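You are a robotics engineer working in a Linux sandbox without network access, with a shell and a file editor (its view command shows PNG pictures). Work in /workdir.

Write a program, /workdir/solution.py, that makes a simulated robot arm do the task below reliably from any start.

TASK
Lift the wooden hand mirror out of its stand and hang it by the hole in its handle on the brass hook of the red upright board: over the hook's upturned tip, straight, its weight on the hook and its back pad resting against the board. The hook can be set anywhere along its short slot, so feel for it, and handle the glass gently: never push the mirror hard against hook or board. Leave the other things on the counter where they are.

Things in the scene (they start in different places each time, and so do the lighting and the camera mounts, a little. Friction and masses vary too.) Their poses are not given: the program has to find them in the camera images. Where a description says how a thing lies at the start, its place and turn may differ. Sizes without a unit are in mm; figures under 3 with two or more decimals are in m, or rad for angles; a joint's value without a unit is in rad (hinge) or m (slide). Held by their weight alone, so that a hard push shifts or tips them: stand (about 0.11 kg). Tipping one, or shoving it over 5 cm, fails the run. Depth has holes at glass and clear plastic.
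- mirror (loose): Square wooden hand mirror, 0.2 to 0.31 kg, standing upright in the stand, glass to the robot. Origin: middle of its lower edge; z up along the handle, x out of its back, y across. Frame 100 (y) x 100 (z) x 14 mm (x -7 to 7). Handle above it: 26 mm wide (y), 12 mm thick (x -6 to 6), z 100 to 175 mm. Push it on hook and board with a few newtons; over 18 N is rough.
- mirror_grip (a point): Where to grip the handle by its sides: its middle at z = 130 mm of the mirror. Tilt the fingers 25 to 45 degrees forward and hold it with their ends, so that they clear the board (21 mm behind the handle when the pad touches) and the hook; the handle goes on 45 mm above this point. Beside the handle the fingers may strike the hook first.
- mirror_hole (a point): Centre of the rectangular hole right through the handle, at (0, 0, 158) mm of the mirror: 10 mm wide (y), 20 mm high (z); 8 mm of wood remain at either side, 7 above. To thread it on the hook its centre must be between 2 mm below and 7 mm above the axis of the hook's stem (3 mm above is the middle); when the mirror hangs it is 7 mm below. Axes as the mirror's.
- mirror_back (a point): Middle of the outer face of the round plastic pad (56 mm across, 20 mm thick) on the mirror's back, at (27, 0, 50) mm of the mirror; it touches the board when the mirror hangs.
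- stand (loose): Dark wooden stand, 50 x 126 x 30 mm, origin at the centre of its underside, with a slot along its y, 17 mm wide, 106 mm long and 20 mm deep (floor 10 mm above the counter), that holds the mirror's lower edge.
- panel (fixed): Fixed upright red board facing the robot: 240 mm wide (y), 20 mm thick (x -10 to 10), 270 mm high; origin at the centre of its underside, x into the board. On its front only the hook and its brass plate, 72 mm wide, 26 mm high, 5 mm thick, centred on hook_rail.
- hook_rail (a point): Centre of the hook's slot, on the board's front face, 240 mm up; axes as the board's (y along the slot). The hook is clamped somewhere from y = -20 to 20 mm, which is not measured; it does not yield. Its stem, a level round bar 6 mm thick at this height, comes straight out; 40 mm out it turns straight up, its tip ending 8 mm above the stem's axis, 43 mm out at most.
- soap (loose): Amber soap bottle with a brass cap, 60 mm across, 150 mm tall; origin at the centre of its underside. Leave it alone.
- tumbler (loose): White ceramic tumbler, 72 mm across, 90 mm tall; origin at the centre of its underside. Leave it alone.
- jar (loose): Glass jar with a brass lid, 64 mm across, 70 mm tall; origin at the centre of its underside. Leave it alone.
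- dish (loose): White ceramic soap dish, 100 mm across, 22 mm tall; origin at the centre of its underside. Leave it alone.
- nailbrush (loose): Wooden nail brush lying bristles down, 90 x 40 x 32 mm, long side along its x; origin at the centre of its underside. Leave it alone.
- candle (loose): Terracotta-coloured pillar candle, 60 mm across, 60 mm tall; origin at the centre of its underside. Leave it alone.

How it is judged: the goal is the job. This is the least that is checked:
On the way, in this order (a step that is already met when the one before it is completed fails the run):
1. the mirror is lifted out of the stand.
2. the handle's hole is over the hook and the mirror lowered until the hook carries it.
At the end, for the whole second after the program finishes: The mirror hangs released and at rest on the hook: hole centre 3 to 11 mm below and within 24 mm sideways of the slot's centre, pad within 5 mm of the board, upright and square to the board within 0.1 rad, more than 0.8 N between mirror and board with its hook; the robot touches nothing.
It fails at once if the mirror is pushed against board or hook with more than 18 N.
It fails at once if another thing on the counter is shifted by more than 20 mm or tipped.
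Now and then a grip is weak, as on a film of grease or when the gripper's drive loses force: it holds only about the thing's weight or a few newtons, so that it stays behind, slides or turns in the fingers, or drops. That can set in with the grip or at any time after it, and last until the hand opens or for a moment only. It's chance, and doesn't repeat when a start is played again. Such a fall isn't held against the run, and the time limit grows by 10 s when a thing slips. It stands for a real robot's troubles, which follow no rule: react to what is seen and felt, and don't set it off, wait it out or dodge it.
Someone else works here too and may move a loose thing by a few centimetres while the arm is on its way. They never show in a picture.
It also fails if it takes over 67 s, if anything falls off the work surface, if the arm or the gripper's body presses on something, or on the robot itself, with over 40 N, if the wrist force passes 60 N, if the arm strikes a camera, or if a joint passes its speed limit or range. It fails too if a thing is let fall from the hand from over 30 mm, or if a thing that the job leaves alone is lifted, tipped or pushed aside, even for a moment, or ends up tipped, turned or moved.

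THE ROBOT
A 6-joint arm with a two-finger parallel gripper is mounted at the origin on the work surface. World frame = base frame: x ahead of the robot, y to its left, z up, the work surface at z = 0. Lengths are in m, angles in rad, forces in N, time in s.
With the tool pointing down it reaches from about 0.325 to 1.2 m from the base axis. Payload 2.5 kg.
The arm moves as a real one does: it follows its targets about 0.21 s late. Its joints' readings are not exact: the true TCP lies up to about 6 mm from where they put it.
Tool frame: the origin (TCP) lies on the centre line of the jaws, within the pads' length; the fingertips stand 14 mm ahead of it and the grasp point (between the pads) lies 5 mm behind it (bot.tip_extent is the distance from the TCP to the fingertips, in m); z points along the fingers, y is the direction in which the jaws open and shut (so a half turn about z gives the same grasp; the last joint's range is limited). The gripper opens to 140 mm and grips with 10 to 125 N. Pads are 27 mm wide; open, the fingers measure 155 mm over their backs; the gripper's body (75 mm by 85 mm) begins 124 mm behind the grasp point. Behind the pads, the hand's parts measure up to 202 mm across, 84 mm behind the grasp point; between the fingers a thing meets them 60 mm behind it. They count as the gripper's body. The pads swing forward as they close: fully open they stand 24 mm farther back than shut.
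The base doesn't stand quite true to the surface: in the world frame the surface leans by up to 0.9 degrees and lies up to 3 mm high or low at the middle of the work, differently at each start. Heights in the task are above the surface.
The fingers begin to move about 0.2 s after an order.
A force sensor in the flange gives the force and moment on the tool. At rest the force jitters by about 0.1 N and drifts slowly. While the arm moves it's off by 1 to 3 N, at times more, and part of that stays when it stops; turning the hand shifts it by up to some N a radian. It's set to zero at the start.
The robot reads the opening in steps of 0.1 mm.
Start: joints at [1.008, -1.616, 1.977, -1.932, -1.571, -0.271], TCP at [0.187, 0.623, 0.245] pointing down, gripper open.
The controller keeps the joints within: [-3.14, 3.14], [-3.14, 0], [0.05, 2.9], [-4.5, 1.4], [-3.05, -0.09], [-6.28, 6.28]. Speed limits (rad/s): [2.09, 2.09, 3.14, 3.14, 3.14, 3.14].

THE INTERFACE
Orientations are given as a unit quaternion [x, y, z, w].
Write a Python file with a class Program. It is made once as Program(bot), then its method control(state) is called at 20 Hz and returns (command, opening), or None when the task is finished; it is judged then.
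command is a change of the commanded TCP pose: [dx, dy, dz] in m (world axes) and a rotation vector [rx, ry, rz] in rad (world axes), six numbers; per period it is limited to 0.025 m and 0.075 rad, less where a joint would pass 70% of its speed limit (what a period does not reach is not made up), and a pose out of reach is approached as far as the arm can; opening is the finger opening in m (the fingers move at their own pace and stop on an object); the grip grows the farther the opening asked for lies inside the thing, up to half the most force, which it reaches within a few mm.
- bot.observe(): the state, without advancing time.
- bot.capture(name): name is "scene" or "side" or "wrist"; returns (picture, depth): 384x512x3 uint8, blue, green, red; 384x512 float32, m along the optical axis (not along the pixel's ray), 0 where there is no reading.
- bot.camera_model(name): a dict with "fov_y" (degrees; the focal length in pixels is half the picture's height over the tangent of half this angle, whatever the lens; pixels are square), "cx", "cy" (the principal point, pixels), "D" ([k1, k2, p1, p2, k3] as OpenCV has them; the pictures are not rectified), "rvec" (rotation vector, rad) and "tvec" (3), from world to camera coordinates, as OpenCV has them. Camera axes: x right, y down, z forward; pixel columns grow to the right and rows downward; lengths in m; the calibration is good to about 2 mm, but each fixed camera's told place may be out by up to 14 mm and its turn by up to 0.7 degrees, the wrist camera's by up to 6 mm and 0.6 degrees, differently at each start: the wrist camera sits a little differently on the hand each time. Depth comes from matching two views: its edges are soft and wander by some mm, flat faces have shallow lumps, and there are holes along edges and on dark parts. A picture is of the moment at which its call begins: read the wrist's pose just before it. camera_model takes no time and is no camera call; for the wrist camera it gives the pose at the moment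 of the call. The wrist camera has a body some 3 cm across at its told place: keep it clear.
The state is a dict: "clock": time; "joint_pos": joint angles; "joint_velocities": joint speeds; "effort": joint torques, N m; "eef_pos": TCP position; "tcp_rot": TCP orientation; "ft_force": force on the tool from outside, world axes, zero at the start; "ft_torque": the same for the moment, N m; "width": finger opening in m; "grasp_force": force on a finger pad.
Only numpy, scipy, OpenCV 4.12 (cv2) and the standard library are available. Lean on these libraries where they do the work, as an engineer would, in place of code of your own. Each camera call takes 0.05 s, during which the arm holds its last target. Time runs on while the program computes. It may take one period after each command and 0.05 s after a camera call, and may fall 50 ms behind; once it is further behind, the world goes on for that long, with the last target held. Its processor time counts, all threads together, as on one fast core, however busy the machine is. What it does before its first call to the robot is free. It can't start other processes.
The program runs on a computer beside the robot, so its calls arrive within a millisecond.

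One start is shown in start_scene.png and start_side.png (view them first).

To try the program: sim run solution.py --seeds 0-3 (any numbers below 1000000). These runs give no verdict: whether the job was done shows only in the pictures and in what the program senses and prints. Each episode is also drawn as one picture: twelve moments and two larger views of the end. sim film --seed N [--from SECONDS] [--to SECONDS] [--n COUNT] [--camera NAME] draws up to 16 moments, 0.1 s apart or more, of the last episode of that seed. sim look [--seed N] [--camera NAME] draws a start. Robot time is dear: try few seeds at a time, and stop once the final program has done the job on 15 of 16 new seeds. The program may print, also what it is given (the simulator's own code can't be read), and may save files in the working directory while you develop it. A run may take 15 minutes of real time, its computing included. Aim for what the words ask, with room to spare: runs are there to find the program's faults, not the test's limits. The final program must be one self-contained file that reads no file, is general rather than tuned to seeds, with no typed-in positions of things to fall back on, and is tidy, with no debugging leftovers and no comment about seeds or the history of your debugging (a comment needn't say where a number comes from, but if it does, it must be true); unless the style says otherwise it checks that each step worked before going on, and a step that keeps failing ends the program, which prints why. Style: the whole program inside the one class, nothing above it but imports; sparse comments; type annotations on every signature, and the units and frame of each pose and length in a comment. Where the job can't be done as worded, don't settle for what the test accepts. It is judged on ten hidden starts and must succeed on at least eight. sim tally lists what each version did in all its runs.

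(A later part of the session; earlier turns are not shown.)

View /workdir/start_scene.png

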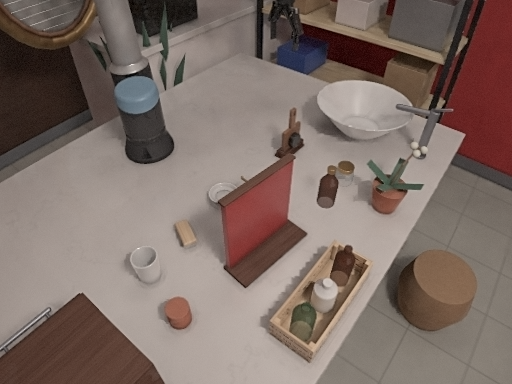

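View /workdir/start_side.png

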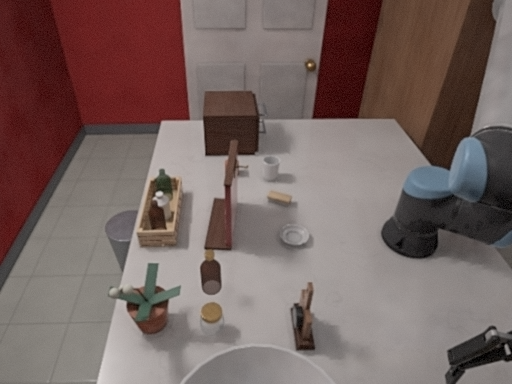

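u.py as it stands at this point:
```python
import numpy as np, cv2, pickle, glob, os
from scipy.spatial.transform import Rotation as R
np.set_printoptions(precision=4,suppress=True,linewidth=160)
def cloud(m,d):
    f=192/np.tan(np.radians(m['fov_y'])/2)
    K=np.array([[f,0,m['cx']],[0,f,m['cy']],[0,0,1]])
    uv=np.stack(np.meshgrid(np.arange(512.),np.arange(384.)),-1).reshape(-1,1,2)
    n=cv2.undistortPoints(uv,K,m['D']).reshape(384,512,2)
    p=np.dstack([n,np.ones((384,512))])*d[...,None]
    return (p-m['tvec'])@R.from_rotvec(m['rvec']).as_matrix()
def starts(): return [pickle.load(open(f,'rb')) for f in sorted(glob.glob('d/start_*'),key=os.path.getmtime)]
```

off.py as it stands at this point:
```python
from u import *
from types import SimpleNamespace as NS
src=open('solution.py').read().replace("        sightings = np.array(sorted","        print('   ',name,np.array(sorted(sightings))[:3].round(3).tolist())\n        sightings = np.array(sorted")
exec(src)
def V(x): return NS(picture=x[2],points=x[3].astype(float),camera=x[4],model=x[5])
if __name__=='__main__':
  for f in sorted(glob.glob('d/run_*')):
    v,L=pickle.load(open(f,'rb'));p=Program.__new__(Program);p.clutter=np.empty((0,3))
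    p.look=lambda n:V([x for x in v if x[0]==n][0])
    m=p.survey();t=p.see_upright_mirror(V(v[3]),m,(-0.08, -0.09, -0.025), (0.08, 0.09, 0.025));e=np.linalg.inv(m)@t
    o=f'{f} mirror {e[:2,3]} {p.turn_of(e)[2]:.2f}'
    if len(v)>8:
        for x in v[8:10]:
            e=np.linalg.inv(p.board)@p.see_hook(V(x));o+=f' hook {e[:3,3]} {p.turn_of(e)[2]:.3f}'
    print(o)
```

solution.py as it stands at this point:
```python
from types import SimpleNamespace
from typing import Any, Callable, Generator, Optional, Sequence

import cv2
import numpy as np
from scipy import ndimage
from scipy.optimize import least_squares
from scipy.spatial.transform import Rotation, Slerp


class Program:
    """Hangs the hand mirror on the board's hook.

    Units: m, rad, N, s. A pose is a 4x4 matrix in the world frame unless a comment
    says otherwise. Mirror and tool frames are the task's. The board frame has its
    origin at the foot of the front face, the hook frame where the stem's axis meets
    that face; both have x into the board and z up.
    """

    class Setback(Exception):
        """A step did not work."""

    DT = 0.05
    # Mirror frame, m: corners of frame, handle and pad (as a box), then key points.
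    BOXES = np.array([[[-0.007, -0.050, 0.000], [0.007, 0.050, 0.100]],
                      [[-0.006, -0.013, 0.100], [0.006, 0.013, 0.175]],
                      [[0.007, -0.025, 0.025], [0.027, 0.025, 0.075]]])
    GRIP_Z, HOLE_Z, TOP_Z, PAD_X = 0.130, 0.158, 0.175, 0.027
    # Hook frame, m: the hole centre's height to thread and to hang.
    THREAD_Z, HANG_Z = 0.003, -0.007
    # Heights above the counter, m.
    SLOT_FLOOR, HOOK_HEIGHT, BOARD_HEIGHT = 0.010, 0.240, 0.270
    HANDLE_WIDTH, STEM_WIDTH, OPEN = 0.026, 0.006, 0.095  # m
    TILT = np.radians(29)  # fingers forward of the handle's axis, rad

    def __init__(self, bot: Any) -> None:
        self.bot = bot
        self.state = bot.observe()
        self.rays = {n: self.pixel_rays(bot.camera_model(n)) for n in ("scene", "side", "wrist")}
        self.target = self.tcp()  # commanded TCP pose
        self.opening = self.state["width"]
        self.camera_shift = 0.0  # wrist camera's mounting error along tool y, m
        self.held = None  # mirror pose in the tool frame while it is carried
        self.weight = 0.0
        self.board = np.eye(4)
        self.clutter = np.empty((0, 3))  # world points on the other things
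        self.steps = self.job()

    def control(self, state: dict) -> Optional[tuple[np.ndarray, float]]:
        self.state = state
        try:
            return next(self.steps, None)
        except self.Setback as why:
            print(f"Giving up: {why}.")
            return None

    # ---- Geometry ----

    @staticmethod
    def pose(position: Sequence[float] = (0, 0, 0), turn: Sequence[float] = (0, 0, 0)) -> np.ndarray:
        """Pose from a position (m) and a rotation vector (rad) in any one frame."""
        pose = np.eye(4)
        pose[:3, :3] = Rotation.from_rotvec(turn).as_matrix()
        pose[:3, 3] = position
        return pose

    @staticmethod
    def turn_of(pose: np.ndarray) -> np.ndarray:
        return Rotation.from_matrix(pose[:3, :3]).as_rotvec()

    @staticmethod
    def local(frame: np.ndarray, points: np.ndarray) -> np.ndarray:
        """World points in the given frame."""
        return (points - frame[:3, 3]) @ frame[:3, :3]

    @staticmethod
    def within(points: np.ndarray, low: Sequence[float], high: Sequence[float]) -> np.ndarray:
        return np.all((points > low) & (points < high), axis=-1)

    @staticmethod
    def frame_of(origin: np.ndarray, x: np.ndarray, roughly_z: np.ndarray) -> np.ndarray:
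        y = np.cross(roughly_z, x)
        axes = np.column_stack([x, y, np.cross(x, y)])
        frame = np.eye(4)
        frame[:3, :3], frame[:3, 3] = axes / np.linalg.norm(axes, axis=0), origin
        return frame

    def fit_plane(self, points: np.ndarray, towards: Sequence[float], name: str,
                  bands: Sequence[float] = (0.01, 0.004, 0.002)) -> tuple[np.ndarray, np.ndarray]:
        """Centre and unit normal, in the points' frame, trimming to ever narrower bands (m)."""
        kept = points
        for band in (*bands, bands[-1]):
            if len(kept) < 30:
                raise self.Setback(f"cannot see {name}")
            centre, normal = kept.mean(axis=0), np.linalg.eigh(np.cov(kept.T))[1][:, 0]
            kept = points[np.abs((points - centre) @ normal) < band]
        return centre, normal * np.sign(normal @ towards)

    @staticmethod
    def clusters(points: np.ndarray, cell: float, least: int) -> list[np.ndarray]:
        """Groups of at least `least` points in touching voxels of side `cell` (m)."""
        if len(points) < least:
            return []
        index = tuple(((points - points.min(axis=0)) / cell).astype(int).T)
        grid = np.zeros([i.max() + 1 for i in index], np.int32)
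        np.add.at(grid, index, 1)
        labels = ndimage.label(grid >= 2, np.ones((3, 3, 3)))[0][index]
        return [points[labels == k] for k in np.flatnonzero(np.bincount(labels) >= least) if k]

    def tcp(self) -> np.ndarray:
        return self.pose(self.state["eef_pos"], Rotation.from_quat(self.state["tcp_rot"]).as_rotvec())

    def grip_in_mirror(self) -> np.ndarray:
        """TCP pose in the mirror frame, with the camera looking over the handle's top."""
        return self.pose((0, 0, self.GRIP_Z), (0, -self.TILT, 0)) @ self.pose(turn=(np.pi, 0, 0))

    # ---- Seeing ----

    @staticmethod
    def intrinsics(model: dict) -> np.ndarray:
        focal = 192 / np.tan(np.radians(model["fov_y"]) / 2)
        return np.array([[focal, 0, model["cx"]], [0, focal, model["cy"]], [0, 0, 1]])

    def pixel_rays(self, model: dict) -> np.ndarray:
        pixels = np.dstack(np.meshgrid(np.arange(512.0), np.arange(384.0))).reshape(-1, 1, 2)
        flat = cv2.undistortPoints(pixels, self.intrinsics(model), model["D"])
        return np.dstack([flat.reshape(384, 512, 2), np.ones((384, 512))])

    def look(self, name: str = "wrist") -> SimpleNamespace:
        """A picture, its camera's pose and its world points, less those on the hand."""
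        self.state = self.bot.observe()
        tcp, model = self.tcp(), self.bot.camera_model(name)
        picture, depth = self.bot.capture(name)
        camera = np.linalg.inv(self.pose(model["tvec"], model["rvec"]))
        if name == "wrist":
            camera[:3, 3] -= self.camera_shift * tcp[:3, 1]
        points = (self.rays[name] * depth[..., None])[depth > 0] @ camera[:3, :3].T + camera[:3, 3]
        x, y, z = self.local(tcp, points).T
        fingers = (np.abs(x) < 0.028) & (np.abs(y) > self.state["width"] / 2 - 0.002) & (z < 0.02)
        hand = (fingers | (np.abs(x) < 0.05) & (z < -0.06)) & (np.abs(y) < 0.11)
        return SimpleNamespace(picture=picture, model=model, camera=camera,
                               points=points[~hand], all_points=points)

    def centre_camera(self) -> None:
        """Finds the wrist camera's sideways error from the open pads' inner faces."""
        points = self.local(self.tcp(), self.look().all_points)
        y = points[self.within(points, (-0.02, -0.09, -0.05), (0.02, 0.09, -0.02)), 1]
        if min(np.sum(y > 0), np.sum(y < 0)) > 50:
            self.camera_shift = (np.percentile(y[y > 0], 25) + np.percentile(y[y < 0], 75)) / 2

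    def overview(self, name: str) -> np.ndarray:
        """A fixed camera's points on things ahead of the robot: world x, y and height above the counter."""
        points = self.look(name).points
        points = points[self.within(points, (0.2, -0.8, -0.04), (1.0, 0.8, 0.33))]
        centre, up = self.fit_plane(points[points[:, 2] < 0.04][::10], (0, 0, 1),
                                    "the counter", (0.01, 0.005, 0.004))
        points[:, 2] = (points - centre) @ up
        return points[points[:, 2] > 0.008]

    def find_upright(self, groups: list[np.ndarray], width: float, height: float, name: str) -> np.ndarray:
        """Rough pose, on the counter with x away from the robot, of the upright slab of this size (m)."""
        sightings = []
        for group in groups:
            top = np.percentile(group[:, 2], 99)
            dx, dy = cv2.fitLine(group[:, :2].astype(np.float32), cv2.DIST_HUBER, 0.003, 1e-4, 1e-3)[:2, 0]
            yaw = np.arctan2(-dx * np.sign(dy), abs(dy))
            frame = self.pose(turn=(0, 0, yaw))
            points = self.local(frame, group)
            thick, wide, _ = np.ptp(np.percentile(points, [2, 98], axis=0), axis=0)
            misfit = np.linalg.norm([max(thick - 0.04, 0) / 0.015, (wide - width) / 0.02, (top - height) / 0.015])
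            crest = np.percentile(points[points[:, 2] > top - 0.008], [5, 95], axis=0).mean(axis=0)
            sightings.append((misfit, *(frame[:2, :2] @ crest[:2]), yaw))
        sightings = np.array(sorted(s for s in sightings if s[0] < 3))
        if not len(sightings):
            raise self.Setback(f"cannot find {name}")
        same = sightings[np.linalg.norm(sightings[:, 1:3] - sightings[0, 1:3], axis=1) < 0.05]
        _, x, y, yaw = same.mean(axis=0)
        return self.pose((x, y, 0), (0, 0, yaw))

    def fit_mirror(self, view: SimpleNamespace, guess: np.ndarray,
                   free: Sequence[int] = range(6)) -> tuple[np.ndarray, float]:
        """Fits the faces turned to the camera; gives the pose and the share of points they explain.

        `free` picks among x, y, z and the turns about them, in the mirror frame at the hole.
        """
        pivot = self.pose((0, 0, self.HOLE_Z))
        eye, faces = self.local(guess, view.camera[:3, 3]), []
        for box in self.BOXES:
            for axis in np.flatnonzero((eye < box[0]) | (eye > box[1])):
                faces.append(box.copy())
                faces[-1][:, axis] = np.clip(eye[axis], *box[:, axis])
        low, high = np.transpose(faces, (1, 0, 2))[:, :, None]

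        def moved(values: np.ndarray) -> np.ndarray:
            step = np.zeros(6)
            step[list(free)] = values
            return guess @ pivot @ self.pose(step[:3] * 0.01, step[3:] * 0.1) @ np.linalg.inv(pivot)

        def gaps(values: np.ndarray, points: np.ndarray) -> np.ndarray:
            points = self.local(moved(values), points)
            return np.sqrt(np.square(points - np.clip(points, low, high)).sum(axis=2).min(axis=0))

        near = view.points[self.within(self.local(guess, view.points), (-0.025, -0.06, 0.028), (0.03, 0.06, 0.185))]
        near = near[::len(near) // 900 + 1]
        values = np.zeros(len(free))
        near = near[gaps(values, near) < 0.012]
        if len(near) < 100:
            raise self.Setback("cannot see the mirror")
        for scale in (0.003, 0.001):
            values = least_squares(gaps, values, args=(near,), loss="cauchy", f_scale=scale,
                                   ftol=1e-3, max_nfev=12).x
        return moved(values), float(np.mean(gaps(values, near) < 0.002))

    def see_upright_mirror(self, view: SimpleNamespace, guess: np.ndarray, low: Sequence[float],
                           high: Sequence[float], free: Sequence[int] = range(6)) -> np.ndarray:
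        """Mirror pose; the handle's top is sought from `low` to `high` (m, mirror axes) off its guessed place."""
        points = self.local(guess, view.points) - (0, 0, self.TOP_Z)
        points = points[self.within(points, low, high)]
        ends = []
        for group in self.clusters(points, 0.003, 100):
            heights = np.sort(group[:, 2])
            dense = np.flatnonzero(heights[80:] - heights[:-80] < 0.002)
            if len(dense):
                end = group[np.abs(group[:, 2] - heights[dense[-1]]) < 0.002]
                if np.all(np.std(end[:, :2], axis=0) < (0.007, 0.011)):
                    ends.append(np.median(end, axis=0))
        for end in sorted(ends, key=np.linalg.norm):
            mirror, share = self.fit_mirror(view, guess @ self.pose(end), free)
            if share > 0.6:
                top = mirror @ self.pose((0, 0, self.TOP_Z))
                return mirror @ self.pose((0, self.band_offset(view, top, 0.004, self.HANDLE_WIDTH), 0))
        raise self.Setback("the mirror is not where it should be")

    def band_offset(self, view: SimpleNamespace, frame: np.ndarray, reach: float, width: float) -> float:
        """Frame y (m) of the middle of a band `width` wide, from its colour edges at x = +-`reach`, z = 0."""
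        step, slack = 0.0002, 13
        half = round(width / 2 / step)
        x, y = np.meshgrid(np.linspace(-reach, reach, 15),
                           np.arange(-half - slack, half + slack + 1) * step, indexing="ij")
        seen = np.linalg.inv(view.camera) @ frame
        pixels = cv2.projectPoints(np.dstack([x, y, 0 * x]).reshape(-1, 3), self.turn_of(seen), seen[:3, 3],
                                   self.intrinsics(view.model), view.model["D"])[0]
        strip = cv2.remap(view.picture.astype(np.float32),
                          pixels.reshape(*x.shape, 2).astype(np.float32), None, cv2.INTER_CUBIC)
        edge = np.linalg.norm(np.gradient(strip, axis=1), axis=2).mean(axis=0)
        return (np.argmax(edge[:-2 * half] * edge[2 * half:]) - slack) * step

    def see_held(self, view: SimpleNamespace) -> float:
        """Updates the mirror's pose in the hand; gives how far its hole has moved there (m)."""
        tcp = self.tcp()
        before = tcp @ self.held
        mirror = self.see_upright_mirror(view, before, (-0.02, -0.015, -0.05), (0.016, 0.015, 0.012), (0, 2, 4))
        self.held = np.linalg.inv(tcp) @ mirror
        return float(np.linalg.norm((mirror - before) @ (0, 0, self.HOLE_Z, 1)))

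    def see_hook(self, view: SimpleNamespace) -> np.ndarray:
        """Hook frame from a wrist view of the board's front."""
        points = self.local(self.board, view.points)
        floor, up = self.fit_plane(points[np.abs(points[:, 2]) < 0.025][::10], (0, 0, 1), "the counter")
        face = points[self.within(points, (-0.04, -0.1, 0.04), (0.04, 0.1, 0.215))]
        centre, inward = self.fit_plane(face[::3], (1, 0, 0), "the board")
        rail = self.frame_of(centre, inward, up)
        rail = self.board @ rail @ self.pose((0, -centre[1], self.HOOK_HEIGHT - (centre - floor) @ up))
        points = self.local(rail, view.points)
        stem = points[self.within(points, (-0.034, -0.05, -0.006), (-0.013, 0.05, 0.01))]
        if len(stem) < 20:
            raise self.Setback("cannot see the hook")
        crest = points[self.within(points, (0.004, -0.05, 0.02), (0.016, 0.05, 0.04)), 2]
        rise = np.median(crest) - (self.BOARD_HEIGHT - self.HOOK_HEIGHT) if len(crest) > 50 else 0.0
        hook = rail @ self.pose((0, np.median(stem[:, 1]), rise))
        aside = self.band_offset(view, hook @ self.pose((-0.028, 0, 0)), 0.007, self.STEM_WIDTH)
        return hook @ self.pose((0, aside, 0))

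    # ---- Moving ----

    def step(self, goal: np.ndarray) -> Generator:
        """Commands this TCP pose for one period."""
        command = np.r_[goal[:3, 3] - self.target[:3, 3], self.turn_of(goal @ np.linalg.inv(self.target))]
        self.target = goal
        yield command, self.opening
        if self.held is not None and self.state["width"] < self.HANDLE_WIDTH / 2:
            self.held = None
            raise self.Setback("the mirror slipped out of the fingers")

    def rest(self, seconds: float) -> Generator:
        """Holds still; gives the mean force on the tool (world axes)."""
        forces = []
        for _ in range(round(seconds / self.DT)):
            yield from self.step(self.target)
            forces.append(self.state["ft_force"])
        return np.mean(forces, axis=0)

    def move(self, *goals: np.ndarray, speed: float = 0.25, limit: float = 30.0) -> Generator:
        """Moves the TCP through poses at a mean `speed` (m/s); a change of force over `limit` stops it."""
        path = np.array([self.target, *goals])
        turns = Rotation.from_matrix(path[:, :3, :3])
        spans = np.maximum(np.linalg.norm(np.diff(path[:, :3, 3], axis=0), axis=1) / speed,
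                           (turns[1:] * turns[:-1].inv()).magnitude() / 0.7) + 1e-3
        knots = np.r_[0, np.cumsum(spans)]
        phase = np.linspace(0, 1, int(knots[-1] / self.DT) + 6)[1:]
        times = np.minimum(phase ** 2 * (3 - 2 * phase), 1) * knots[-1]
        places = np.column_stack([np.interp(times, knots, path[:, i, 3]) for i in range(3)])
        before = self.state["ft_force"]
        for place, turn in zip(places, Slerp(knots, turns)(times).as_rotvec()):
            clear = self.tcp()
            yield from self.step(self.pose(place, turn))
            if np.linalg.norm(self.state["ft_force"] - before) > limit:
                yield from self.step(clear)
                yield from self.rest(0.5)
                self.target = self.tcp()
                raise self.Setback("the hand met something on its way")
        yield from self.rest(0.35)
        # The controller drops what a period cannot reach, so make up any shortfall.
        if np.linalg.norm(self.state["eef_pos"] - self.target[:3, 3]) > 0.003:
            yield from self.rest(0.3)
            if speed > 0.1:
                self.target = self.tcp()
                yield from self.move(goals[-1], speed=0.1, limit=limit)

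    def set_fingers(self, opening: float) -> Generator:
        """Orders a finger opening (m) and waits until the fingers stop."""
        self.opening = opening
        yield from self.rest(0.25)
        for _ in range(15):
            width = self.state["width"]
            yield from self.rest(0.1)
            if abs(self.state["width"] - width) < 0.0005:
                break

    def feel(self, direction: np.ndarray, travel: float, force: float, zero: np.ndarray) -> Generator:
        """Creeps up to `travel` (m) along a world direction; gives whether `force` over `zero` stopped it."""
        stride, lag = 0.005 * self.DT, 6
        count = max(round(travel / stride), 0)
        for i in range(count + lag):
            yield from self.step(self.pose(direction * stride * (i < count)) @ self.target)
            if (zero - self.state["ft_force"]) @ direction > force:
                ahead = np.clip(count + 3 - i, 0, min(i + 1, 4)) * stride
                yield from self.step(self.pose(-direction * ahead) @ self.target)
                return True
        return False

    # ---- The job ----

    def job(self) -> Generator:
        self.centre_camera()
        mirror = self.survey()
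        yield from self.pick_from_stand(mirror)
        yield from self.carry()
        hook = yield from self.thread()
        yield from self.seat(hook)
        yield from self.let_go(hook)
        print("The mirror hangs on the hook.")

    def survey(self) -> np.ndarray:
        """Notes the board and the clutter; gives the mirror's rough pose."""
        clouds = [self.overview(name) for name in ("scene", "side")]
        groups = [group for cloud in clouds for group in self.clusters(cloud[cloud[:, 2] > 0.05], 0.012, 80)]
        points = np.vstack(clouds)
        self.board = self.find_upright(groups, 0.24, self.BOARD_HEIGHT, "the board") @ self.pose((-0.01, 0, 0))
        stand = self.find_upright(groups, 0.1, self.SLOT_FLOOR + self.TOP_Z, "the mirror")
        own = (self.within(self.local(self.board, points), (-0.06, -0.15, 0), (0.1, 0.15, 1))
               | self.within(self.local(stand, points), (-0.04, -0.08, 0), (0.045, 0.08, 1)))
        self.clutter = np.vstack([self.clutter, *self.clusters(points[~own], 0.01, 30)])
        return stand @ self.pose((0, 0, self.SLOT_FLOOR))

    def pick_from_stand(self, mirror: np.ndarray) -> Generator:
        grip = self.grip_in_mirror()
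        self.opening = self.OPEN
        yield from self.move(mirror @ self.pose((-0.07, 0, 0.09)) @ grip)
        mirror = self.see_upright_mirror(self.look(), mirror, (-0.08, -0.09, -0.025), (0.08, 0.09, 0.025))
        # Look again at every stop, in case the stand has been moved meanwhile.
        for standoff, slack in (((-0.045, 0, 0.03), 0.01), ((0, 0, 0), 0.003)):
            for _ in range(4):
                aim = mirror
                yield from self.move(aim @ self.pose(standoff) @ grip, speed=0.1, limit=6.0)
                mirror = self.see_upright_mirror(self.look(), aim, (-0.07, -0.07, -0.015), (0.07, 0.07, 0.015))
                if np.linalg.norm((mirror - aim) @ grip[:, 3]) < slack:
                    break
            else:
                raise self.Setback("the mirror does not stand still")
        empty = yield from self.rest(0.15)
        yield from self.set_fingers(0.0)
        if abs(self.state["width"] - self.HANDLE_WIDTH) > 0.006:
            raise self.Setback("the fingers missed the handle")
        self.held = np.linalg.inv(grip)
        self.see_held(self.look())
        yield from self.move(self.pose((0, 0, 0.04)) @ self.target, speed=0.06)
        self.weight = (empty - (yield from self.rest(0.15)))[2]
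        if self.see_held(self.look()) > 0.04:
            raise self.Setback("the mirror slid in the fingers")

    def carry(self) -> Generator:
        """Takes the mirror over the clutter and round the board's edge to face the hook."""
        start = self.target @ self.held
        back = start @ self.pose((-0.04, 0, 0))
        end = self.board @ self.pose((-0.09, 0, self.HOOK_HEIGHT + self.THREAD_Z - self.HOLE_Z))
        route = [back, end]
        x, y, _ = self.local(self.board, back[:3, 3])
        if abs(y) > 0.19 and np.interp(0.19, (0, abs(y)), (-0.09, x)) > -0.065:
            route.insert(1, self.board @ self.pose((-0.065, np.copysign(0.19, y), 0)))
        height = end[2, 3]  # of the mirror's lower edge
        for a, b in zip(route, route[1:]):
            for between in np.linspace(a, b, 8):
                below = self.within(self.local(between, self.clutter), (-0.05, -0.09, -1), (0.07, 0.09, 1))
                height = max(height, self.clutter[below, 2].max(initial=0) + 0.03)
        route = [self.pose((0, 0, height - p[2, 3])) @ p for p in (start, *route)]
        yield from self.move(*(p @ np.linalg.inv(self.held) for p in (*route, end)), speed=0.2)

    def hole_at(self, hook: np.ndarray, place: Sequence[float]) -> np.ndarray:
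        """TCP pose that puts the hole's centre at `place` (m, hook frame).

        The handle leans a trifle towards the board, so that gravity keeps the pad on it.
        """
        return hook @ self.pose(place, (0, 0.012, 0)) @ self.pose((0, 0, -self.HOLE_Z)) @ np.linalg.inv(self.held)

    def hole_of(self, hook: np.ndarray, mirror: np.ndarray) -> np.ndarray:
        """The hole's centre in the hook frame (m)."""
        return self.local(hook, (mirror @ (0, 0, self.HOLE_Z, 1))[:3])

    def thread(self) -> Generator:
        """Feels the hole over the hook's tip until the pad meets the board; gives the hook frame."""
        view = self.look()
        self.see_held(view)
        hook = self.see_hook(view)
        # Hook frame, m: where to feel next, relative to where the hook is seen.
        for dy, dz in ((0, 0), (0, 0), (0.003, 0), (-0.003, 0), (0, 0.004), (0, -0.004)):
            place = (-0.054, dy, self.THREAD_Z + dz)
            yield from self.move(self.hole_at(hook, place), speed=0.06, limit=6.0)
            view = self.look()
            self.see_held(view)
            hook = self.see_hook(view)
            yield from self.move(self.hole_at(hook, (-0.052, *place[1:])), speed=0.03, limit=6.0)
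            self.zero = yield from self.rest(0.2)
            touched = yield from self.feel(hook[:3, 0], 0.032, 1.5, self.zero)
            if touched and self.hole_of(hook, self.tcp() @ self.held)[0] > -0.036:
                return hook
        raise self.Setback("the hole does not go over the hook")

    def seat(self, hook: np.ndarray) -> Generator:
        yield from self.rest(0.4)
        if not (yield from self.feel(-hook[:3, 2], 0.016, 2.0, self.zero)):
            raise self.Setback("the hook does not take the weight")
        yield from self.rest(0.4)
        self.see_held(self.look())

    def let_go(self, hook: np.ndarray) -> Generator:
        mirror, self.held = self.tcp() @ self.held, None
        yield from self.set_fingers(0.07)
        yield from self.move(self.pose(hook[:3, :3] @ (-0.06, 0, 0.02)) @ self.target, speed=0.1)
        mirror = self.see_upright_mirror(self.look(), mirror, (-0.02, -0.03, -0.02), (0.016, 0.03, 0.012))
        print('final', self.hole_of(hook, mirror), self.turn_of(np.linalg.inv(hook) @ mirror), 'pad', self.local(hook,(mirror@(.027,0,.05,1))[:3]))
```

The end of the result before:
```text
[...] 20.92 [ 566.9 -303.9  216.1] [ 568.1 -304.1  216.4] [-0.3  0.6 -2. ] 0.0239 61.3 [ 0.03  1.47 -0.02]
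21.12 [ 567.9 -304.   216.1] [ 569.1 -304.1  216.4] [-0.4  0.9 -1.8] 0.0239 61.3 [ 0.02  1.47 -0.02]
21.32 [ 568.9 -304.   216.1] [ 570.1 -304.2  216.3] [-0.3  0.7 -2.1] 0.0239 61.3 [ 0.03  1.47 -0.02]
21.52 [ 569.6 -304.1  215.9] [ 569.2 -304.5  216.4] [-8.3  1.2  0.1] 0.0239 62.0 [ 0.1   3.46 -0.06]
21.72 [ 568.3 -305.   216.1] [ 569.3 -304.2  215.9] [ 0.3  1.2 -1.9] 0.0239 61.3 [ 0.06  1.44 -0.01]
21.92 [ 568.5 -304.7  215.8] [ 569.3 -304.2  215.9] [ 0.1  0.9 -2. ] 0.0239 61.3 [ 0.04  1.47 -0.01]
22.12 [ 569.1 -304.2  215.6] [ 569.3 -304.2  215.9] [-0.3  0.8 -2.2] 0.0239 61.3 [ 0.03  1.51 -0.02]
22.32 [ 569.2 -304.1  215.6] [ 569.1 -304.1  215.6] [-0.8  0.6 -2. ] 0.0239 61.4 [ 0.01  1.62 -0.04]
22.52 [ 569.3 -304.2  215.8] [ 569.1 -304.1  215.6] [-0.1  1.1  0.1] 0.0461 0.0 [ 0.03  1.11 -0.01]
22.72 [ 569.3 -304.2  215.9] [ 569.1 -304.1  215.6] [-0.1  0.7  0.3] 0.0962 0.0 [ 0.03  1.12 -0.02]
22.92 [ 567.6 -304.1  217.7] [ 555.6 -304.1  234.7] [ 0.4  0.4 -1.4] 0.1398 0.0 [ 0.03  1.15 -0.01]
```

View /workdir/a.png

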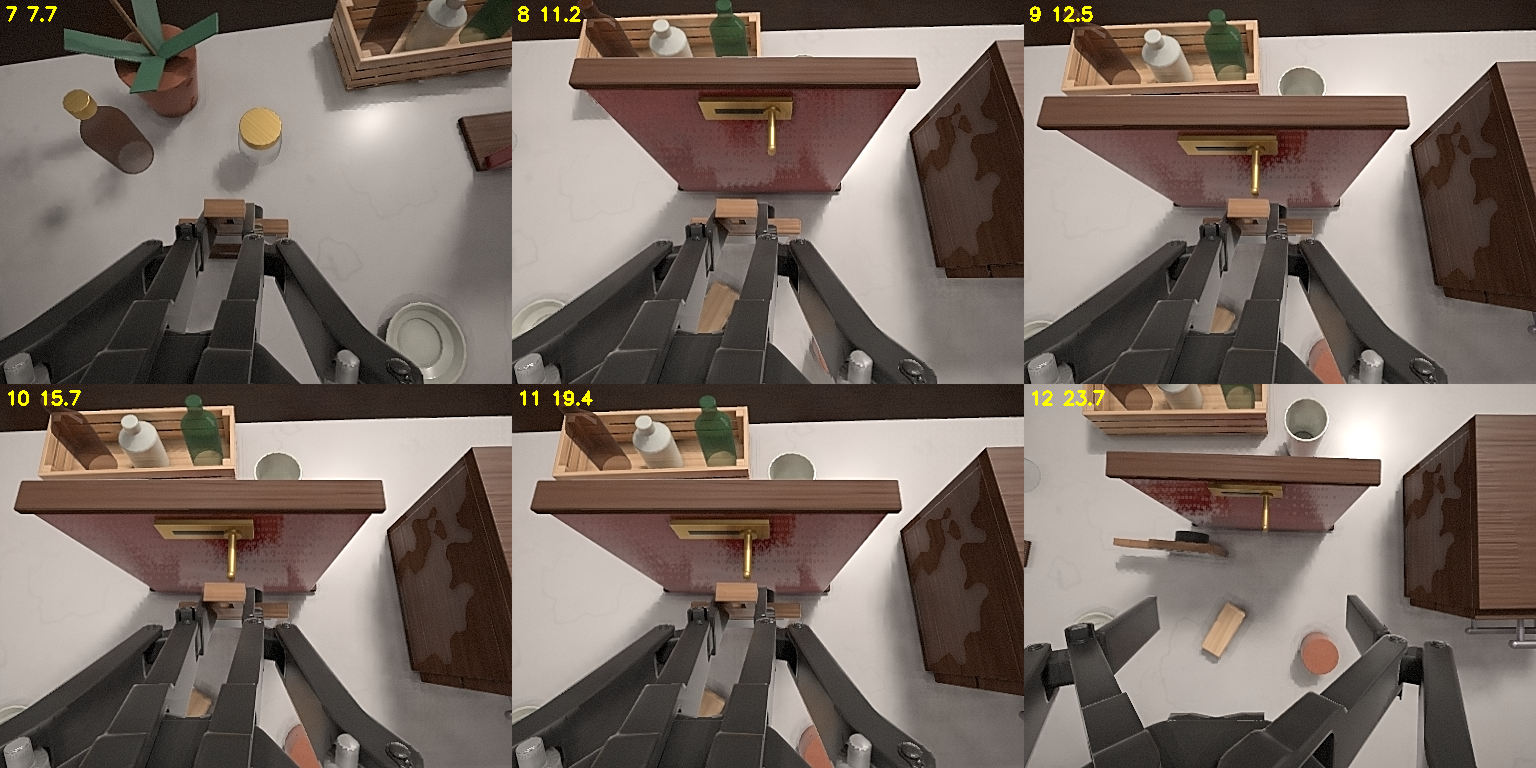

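```bash
cd /workdir; cat > off2.py <<'E'
from u import *
import sys
from types import SimpleNamespace as NS
src=open('solution.py').read().replace("        edge = np.linalg.norm(np.gradient(strip","        self.strip=strip\n        edge = np.linalg.norm(np.gradient(strip")
exec(src)
def V(x): return NS(picture=x[2],points=x[3].astype(float),camera=x[4],model=x[5])
class Q(Program):
    def band_offset(s,*a):
        r=super().band_offset(*a);s.bo=r;return r
def rect(p,v,F,xr,w):
    x,y=np.meshgrid(np.arange(xr[1],xr[0],-.0002),np.arange(.02,-.02,-.0002),indexing='ij');seen=np.linalg.inv(v.camera)@F
    px=cv2.projectPoints(np.dstack([x,y,0*x]).reshape(-1,3),p.turn_of(seen),seen[:3,3],p.intrinsics(v.model),v.model['D'])[0]
    im=cv2.remap(v.picture,px.reshape(*x.shape,2).astype(np.float32),None,cv2.INTER_CUBIC)
    for k in(-1,1): im[::3,100+int(round(k*w/2/.0002))]=(0,255,0)
    return im
T=[]
for f in sorted(glob.glob('d/run_*')):
    v,L=pickle.load(open(f,'rb'));p=Q.__new__(Q)
    if len(v)<11: continue
    x=v[9];p.tcp=lambda:x[6];p.held=np.linalg.inv(p.grip_in_mirror());m=x[6]@p.held;m[2,3]=0;p.board=p.pose(m[:3,3],(0,0,p.turn_of(m)[2]))@p.pose((.054,0,0))
    p.see_held(V(x));b=p.bo;h=p.see_hook(V(x));print(f,p.hole_of(h,x[6]@p.held),round(b,4),round(p.bo,4),p.held[1,3].round(4))
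    T.append(np.vstack([rect(p,V(x),h,(-.044,0),.006),rect(p,V(x),x[6]@p.held@p.pose((0,0,.175)),(-.012,.012),.026)]))
T+=[T[0]*0]*(-len(T)%6)
cv2.imwrite('a.png',np.vstack([np.hstack(T[i:i+6]) for i in range(0,len(T),6)]))
E
python3 off2.py
```

View /workdir/a.png

```text
d/run_3879475.pkl [-0.0545 -0.002   0.0019] -0.0012 -0.0002 0.0005
d/run_3933794.pkl [-0.0546  0.0001  0.0025] -0.0002 -0.002 0.0001
d/run_3957170.pkl [-0.0537 -0.0002  0.0028] -0.0004 0.0024 0.0006
d/run_4088364.pkl [-0.0543  0.0011  0.0028] 0.0026 -0.0002 -0.003
d/run_4098639.pkl [-0.0548  0.0003  0.0024] -0.0006 0.0002 0.0002
d/run_4116373.pkl [-0.054   0.0017  0.0031] 0.0004 -0.001 -0.0002
d/run_4222819.pkl [-0.0544  0.0016  0.0026] -0.0004 0.0004 0.0002
d/run_4239637.pkl [-0.0544  0.002   0.0027] -0.0002 -0.0004 0.0005
d/run_4240682.pkl [-0.0542  0.0009  0.0025] 0.0 -0.0004 -0.0001
d/run_4328720.pkl [-0.0544  0.0002  0.0027] 0.0004 0.0 -0.0005
d/run_4338825.pkl [-0.0542  0.0004  0.0023] -0.0002 0.0 0.0002
d/run_4347610.pkl [-0.0544  0.0026  0.0029] 0.0002 0.0004 0.0001
d/run_4361646.pkl [-0.0542 -0.0014  0.0025] 0.0 0.0004 -0.0003
d/run_4379788.pkl [-0.0539  0.0007  0.0026] 0.0006 0.0004 -0.0006
d/run_4482576.pkl [-0.0545 -0.0005  0.0027] -0.0002 0.0004 0.0001
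d/run_4525316.pkl [-0.0546  0.0004  0.0023] -0.0002 -0.0014 0.0003
d/run_4646448.pkl [-0.0539  0.0004  0.0025] 0.0 0.0004 0.0003
d/run_4692545.pkl [-0.0539 -0.0014  0.0028] 0.0004 0.0006 -0.0004
```

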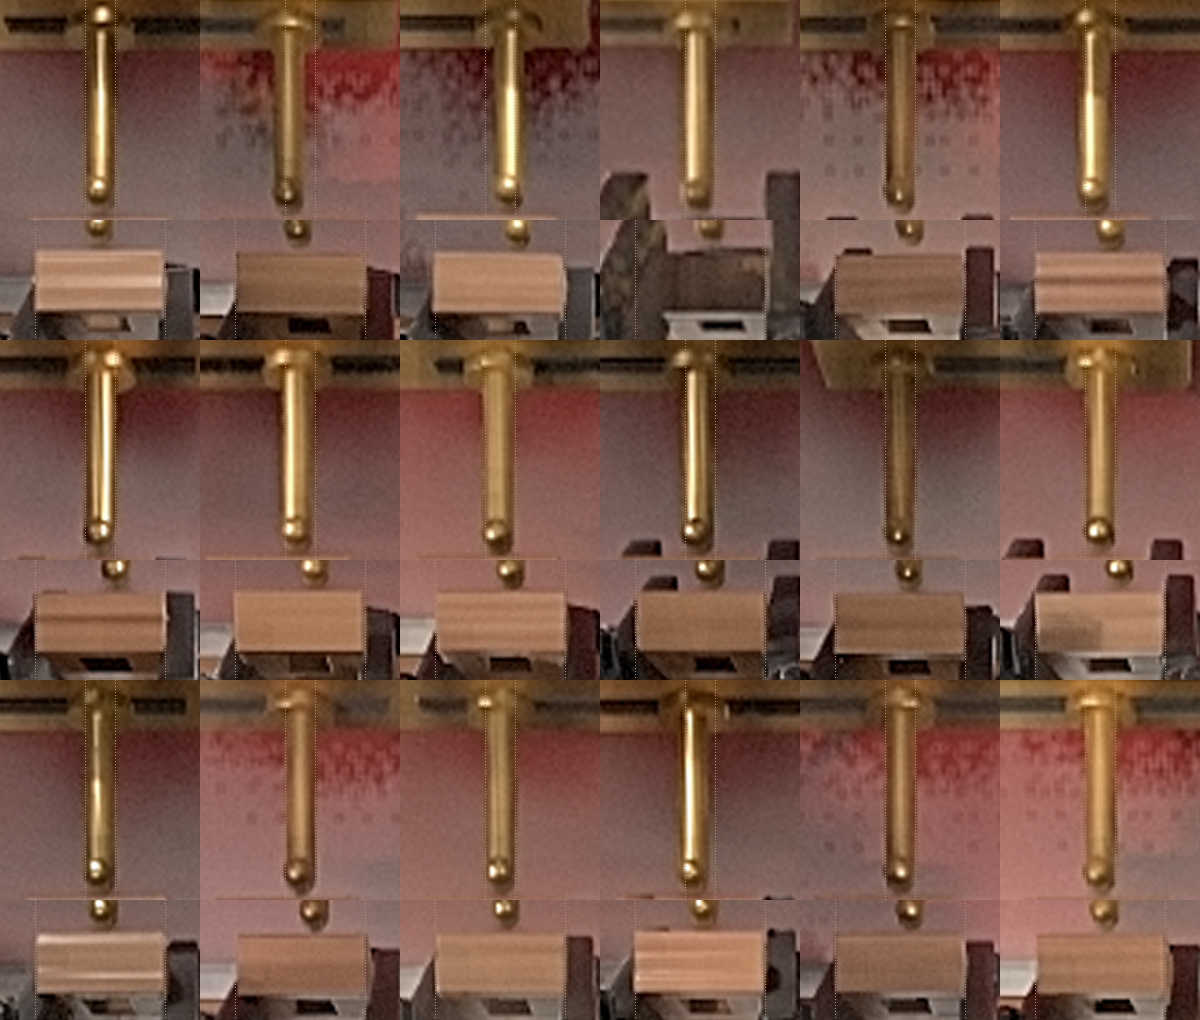

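```bash
cd /workdir; cat > ed.py <<'E'
s=open('solution.py').read()
def sec(a,b,new):
    global s
    i=s.index(a);j=s.index(b,i) if b else len(s);s=s[:i]+new+s[j:]
def rep(a,b):
    global s
    assert s.count(a)==1,(s.count(a),a);s=s.replace(a,b)
def save(): open('solution.py','w').write(s)
E
python3 - <<'E'
from ed import *
sec('    def find_upright(','    def fit_mirror(','''    def find_upright(self, groups: list[np.ndarray], size: Sequence[float], name: str) -> np.ndarray:
        """Rough pose of an upright slab, on the counter with x away from the robot.

        `size` is its width, the width of its crest and its height, m.
        """
        sightings = []
        for group in groups:
            dx, dy, x, y = cv2.fitLine(group[::3, :2].astype(np.float32), cv2.DIST_HUBER, 0.003, 1e-4, 1e-3)[:, 0]
            yaw = np.arctan2(-dx * np.sign(dy), abs(dy))
            frame = self.pose((x, y, 0), (0, 0, yaw))
            slab = self.local(frame, group)
            slab = slab[np.abs(slab[:, 0]) < 0.025]
            if len(slab) < 0.6 * len(group):
                continue
            top = np.percentile(slab[:, 2], 99)
            low, high = np.percentile(slab[slab[:, 2] > top - 0.015], [2, 98], axis=0)
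            seen = np.array([np.ptp(np.percentile(slab[:, 1], [2, 98])), high[1] - low[1], top])
            misfit = np.linalg.norm((seen - size) / (0.025, 0.02, 0.015))
            sightings.append((misfit, *(frame @ np.r_[(low + high) / 2, 1])[:2], yaw))
        sightings = np.array(sorted(s for s in sightings if s[0] < 3))
        if not len(sightings):
            raise self.Setback(f"cannot find {name}")
        same = np.linalg.norm(sightings[:, None, 1:3] - sightings[:, 1:3], axis=2) < 0.06
        votes = same * (3 - sightings[:, 0])
        _, x, y, yaw = np.average(sightings, axis=0, weights=votes[np.argmax(votes.sum(axis=1))])
        return self.pose((x, y, 0), (0, 0, yaw))

''')
rep('''                top = mirror @ self.pose((0, 0, self.TOP_Z))
                return mirror @ self.pose((0, self.band_offset(view, top, 0.004, self.HANDLE_WIDTH), 0))
''','''                return mirror
''')
sec('    def band_offset(','    def see_held(','')
sec('        aside = self.band_offset','    # ---- Moving','''        return hook @ self.pose((0, self.brass_offset(view, hook), 0))

    def brass_offset(self, view: SimpleNamespace, hook: np.ndarray) -> float:
        """Where the stem's yellow is centred along the hook frame's y (m); colour is sharper than depth."""
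        x, y = np.meshgrid(np.linspace(-0.036, -0.018, 25), np.linspace(-0.008, 0.008, 41), indexing="ij")
        seen = np.linalg.inv(view.camera) @ hook
        pixels = cv2.projectPoints(np.dstack([x, y, 0 * x]).reshape(-1, 3), self.turn_of(seen), seen[:3, 3],
                                   self.intrinsics(view.model), view.model["D"])[0]
        strip = cv2.remap(view.picture, pixels.reshape(*x.shape, 2).astype(np.float32), None, cv2.INTER_LINEAR)
        blue, green, _ = strip.mean(axis=0).T
        yellow = (green - blue) / (green + blue + 1)
        board, brass = np.percentile(yellow, [25, 90])
        if brass - board < 0.04:
            return 0.0
        return float(np.average(y[0], weights=np.clip((yellow - board) / (brass - board) - 0.3, 0, 0.4)))

''')
rep('HANDLE_WIDTH, STEM_WIDTH, OPEN = 0.026, 0.006, 0.095','HANDLE_WIDTH, OPEN = 0.026, 0.095')
rep('groups, 0.24, self.BOARD_HEIGHT, "the board") @ self.pose((-0.01, 0, 0))','groups, (0.24, 0.24, self.BOARD_HEIGHT), "the board") @ self.pose((-0.014, 0, 0))')
rep('groups, 0.1, self.SLOT_FLOOR + self.TOP_Z,','groups, (0.1, self.HANDLE_WIDTH, self.SLOT_FLOOR + self.TOP_Z),')
save()
E
python3 off.py | cut -c1-150
sed -i 's/def band_offset/def brass_offset/; s/super().band_offset/super().brass_offset/; s/b=p.bo;/b=0;/' off2.py
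sed -i 's/def band_offset/def brass_offset/; s/super().band_offset/super().brass_offset/; s/ share %.2f band %.4f/ share %.2f/; s/s.sh,s.bo))/s.sh))/' harness.txt; python3 off2.py
```

View /workdir/a.png

```text
    the board [[0.591, 0.618, -0.22, -0.13], [1.706, 0.624, -0.219, -0.148], [5.035, 0.607, -0.57, -1.568]]
    the mirror [[0.973, 0.629, 0.225, 0.27], [1.576, 0.623, 0.252, 0.141], [3.534, 0.866, 0.348, 1.461]]
d/run_3879475.pkl mirror [-0.0071 -0.0075] -0.11 hook [-0.0006  0.0013  0.2459] 0.016 hook [-0.0006  0.0012  0.2463] 0.015
    the board [[0.837, 0.493, -0.24, -0.139], [5.238, 0.623, -0.564, -1.552], [5.864, 0.522, -0.193, -0.137]]
    the mirror [[0.554, 0.663, 0.208, 0.249], [1.553, 0.633, 0.217, 0.273], [3.404, 0.671, 0.379, 0.027]]
d/run_3933794.pkl mirror [-0.0036 -0.0036] -0.05 hook [ 0.004  -0.0015  0.2308] -0.008 hook [ 0.004  -0.0014  0.2309] -0.008
    the board [[0.205, 0.628, -0.283, -0.022], [0.654, 0.633, -0.295, -0.051], [9.718, 0.563, 0.498, 1.459]]
    the mirror [[1.2, 0.585, 0.205, -0.144], [1.26, 0.595, 0.208, -0.194], [3.636, 0.741, 0.36, 0.127]]
d/run_3957170.pkl mirror [-0.002  -0.0013] -0.01 hook [ 0.002  -0.022   0.2399] 0.002 hook [ 0.0018 -0.0225  0.2399] 0.002
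    the board [[0.633, 0.601, -0.113, 0.078], [1.231, 0.58, -0.107, 0.104], [5.315, 0.594, -0.576, 1.551]]
    the mirror [[1.128, 0.504, 0.208, -0.132], [1.367, 0.855, 0.606, 1.41], [1.527, 0.479, 0.179, -0.072]]
d/run_4033697.pkl mirror [-0.0087  0.002 ] -0.09 hook [-0.0059  0.0193  0.2373] -0.009
    the board [[0.709, 0.605, -0.098, -0.045], [0.882, 0.607, -0.103, -0.079], [5.083, 0.602, -0.564, 1.562]]
    the mirror [[0.659, 0.463, 0.245, 0.205], [1.538, 0.461, 0.257, 0.357], [1.869, 0.834, 0.614, 1.418]]
d/run_4088364.pkl mirror [ 0.0018 -0.0108] -0.06 hook [ 0.0033 -0.02    0.24  ] -0.014 hook [ 0.0034 -0.02    0.2397] -0.012
    the board [[0.907, 0.671, -0.073, -0.121], [1.774, 0.68, -0.06, -0.156], [5.059, 0.611, -0.567, -1.571]]
    the mirror [[0.342, 0.484, 0.155, 0.163], [1.155, 0.478, 0.17, 0.168], [3.223, 0.859, 0.341, -0.184]]
d/run_4098639.pkl mirror [ 0.0014 -0.004 ] 0.02 hook [0.0083 0.0038 0.2371] 0.013 hook [0.0086 0.0035 0.2373] 0.013
    the board [[0.667, 0.649, -0.154, 0.043], [1.425, 0.65, -0.142, 0.019], [5.191, 0.601, -0.557, 1.514]]
    the mirror [[1.326, 0.48, 0.307, -0.345], [1.559, 0.487, 0.286, -0.19], [3.041, 0.831, 0.346, -0.014]]
d/run_4116373.pkl mirror [ 0.0121 -0.0077] 0.03 hook [ 0.0104 -0.0101  0.2344] 0.016 hook [ 0.0102 -0.0103  0.2341] 0.016
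    the board [[0.892, 0.516, -0.096, 0.032], [1.335, 0.516, -0.073, 0.021], [5.009, 0.594, -0.559, 1.559]]
    the mirror [[0.886, 0.505, 0.27, 0.192], [1.165, 0.497, 0.267, 0.044], [1.744, 0.83, 0.614, 1.413]]
d/run_4205574.pkl mirror [-0.0017 -0.0019] 0.01
    the board [[0.768, 0.677, -0.089, -0.101], [0.907, 0.676, -0.067, -0.075], [5.106, 0.611, -0.548, -1.544]]
    the mirror [[1.032, 0.608, 0.287, 0.3], [1.942, 0.838, 0.619, 1.451], [2.187, 0.602, 0.289, -0.011]]
d/run_4222819.pkl mirror [-0.0048 -0.0092] -0.00 hook [-0.0005 -0.0169  0.2447] -0.009 hook [-0.0005 -0.0167  0.2447] -0.007
    the board [[0.837, 0.553, -0.26, -0.143], [4.188, 0.577, -0.23, -0.131], [9.705, 0.587, 0.492, 1.52]]
    the mirror [[0.735, 0.582, 0.146, -0.051], [1.701, 0.599, 0.132, -0.135], [2.368, 0.833, 0.632, -0.121]]
d/run_4239637.pkl mirror [-0.0054 -0.0062] -0.02 hook [ 0.0034 -0.0045  0.2316] 0.013 hook [ 0.0033 -0.0043  0.2317] 0.014
    the board [[0.922, 0.538, -0.214, -0.152], [1.651, 0.54, -0.204, -0.178], [5.239, 0.599, -0.564, -1.559]]
    the mirror [[0.629, 0.522, 0.31, 0.067], [1.564, 0.523, 0.316, 0.075], [1.905, 0.838, 0.613, 1.41]]
d/run_4240682.pkl mirror [ 0.0014 -0.001 ] -0.05 hook [0.0024 0.0091 0.2376] 0.022 hook [0.0021 0.0087 0.2378] 0.023
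    the board [[1.001, 0.529, -0.252, 0.004], [2.213, 0.538, -0.256, 0.005], [9.798, 0.572, 0.482, 1.475]]
    the mirror [[0.769, 0.534, 0.166, 0.18], [1.045, 0.524, 0.183, 0.121], [1.391, 0.826, 0.622, 1.504]]
d/run_4328720.pkl mirror [ 0.0057 -0.0001] -0.03 hook [ 0.0074 -0.0007  0.236 ] 0.001 hook [ 0.0072 -0.0011  0.236 ] 0.003
    the board [[1.031, 0.581, -0.077, -0.055], [1.075, 0.587, -0.103, -0.032], [5.241, 0.604, -0.548, -1.538]]
    the mirror [[0.955, 0.615, 0.331, 0.18], [1.788, 0.611, 0.323, 0.128], [3.313, 0.718, 0.337, 0.178]]
d/run_4338825.pkl mirror [-0.0062 -0.0107] -0.05 hook [-0.0022  0.0098  0.2427] 0.011 hook [-0.0022  0.0096  0.243 ] 0.009
    the board [[0.975, 0.598, -0.241, -0.066], [1.092, 0.596, -0.228, -0.049], [9.648, 0.567, 0.478, 1.472]]
    the mirror [[0.714, 0.586, 0.198, -0.217], [1.179, 0.586, 0.193, -0.26], [2.134, 0.831, 0.602, 1.47]]
d/run_4347610.pkl mirror [0.0051 0.0023] -0.01 hook [ 0.0032 -0.0166  0.2349] -0.013 hook [ 0.0031 -0.0166  0.2349] -0.012
    the board [[0.71, 0.651, -0.097, -0.092], [2.25, 0.658, -0.084, -0.096], [5.007, 0.61, -0.561, -1.548]]
    the mirror [[1.092, 0.591, 0.224, 0.133], [1.316, 0.577, 0.238, 0.262], [3.937, 0.87, 0.345, -1.337]]
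d/run_4361646.pkl mirror [-0.0068 -0.0175] -0.04 hook [ 0.0051 -0.0192  0.2391] 0.014 hook [ 0.0047 -0.0192  0.2392] 0.014
    the board [[0.712, 0.643, -0.157, 0.121], [1.558, 0.637, -0.146, 0.138], [5.196, 0.6, -0.57, -1.545]]
    the mirror [[1.16, 0.598, 0.265, 0.021], [1.674, 0.604, 0.236, 0.144], [3.616, 0.87, 0.336, 1.36]]
d/run_4379788.pkl mirror [-0.0049 -0.0116] -0.04 hook [-0.0046 -0.0057  0.2362] 0.012 hook [-0.0048 -0.006   0.2363] 0.010
    the board [[0.779, 0.603, -0.248, 0.085], [0.802, 0.615, -0.237, 0.077], [9.667, 0.571, 0.496, 1.515]]
    the mirror [[0.951, 0.47, 0.285, -0.083], [1.675, 0.482, 0.276, 0.004], [3.068, 0.862, 0.348, -0.195]]
d/run_4482576.pkl mirror [ 0.006  -0.0173] -0.19 hook [-0.0004  0.0019  0.2399] 0.000 hook [-0.0003  0.0019  0.2398] 0.003
    the board [[0.491, 0.604, -0.104, -0.131], [1.329, 0.592, -0.095, -0.124], [5.266, 0.593, -0.561, -1.532]]
    the mirror [[1.032, 0.569, 0.169, 0.299], [1.491, 0.836, 0.617, 1.426], [1.7, 0.578, 0.175, 0.162]]
d/run_4525316.pkl mirror [0.0052 0.0004] -0.01 hook [0.0077 0.003  0.2415] 0.001 hook [0.0078 0.0029 0.2415] 0.001
    the board [[0.789, 0.533, -0.039, -0.006], [2.481, 0.539, -0.02, 0.0], [4.767, 0.614, -0.563, 1.539]]
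    the mirror [[0.625, 0.487, 0.195, 0.133], [0.685, 0.477, 0.2, 0.352], [3.845, 0.875, 0.342, 1.462]]
d/run_4646448.pkl mirror [-0.0072  0.0012] -0.14 hook [-0.0057 -0.0018  0.24  ] 0.015 hook [-0.006  -0.002   0.2402] 0.015
    the board [[0.762, 0.646, -0.142, -0.115], [1.794, 0.641, -0.114, -0.09], [5.06, 0.607, -0.539, 1.5]]
    the mirror [[1.259, 0.498, 0.225, -0.052], [1.265, 0.492, 0.228, -0.005], [1.825, 0.846, 0.618, 1.458]]
d/run_4692545.pkl mirror [-0.0079 -0.0148] -0.00 hook [-0.0024 -0.017   0.2335] 0.005 hook [-0.0027 -0.0171  0.2336] 0.003
d/run_3879475.pkl [-0.0545 -0.0008  0.0019] 0 -0.0002 -0.0007
d/run_3933794.pkl [-0.0546 -0.002   0.0025] 0 0.0004 -0.0001
d/run_3957170.pkl [-0.0537  0.0019  0.0028] 0 0.0007 0.0002
d/run_4088364.pkl [-0.0543 -0.0021  0.0028] 0 0.0005 -0.0004
d/run_4098639.pkl [-0.0548  0.0009  0.0024] 0 0.0002 -0.0004
d/run_4116373.pkl [-0.054   0.0001  0.0031] 0 0.0003 0.0002
d/run_4222819.pkl [-0.0544  0.002   0.0026] 0 0.0004 -0.0002
d/run_4239637.pkl [-0.0544  0.0015  0.0027] 0 0.0003 0.0003
d/run_4240682.pkl [-0.0542  0.0005  0.0025] 0 0.0001 -0.0001
d/run_4328720.pkl [-0.0544 -0.0006  0.0027] 0 0.0003 -0.0001
d/run_4338825.pkl [-0.0542  0.0005  0.0023] 0 0.0001 -0.0
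d/run_4347610.pkl [-0.0544  0.0024  0.0029] 0 0.0004 0.0003
d/run_4361646.pkl [-0.0542 -0.0014  0.0025] 0 0.0005 -0.0003
d/run_4379788.pkl [-0.0539  0.0002  0.0026] 0 0.0003 0.0
d/run_4482576.pkl [-0.0545 -0.0003  0.0027] 0 0.0004 -0.0001
d/run_4525316.pkl [-0.0546 -0.0008  0.0023] 0 -0.0001 0.0001
d/run_4646448.pkl [-0.0539  0.0005  0.0025] 0 0.0003 0.0003
d/run_4692545.pkl [-0.0539 -0.0017  0.0028] 0 0.0005 0.0
```

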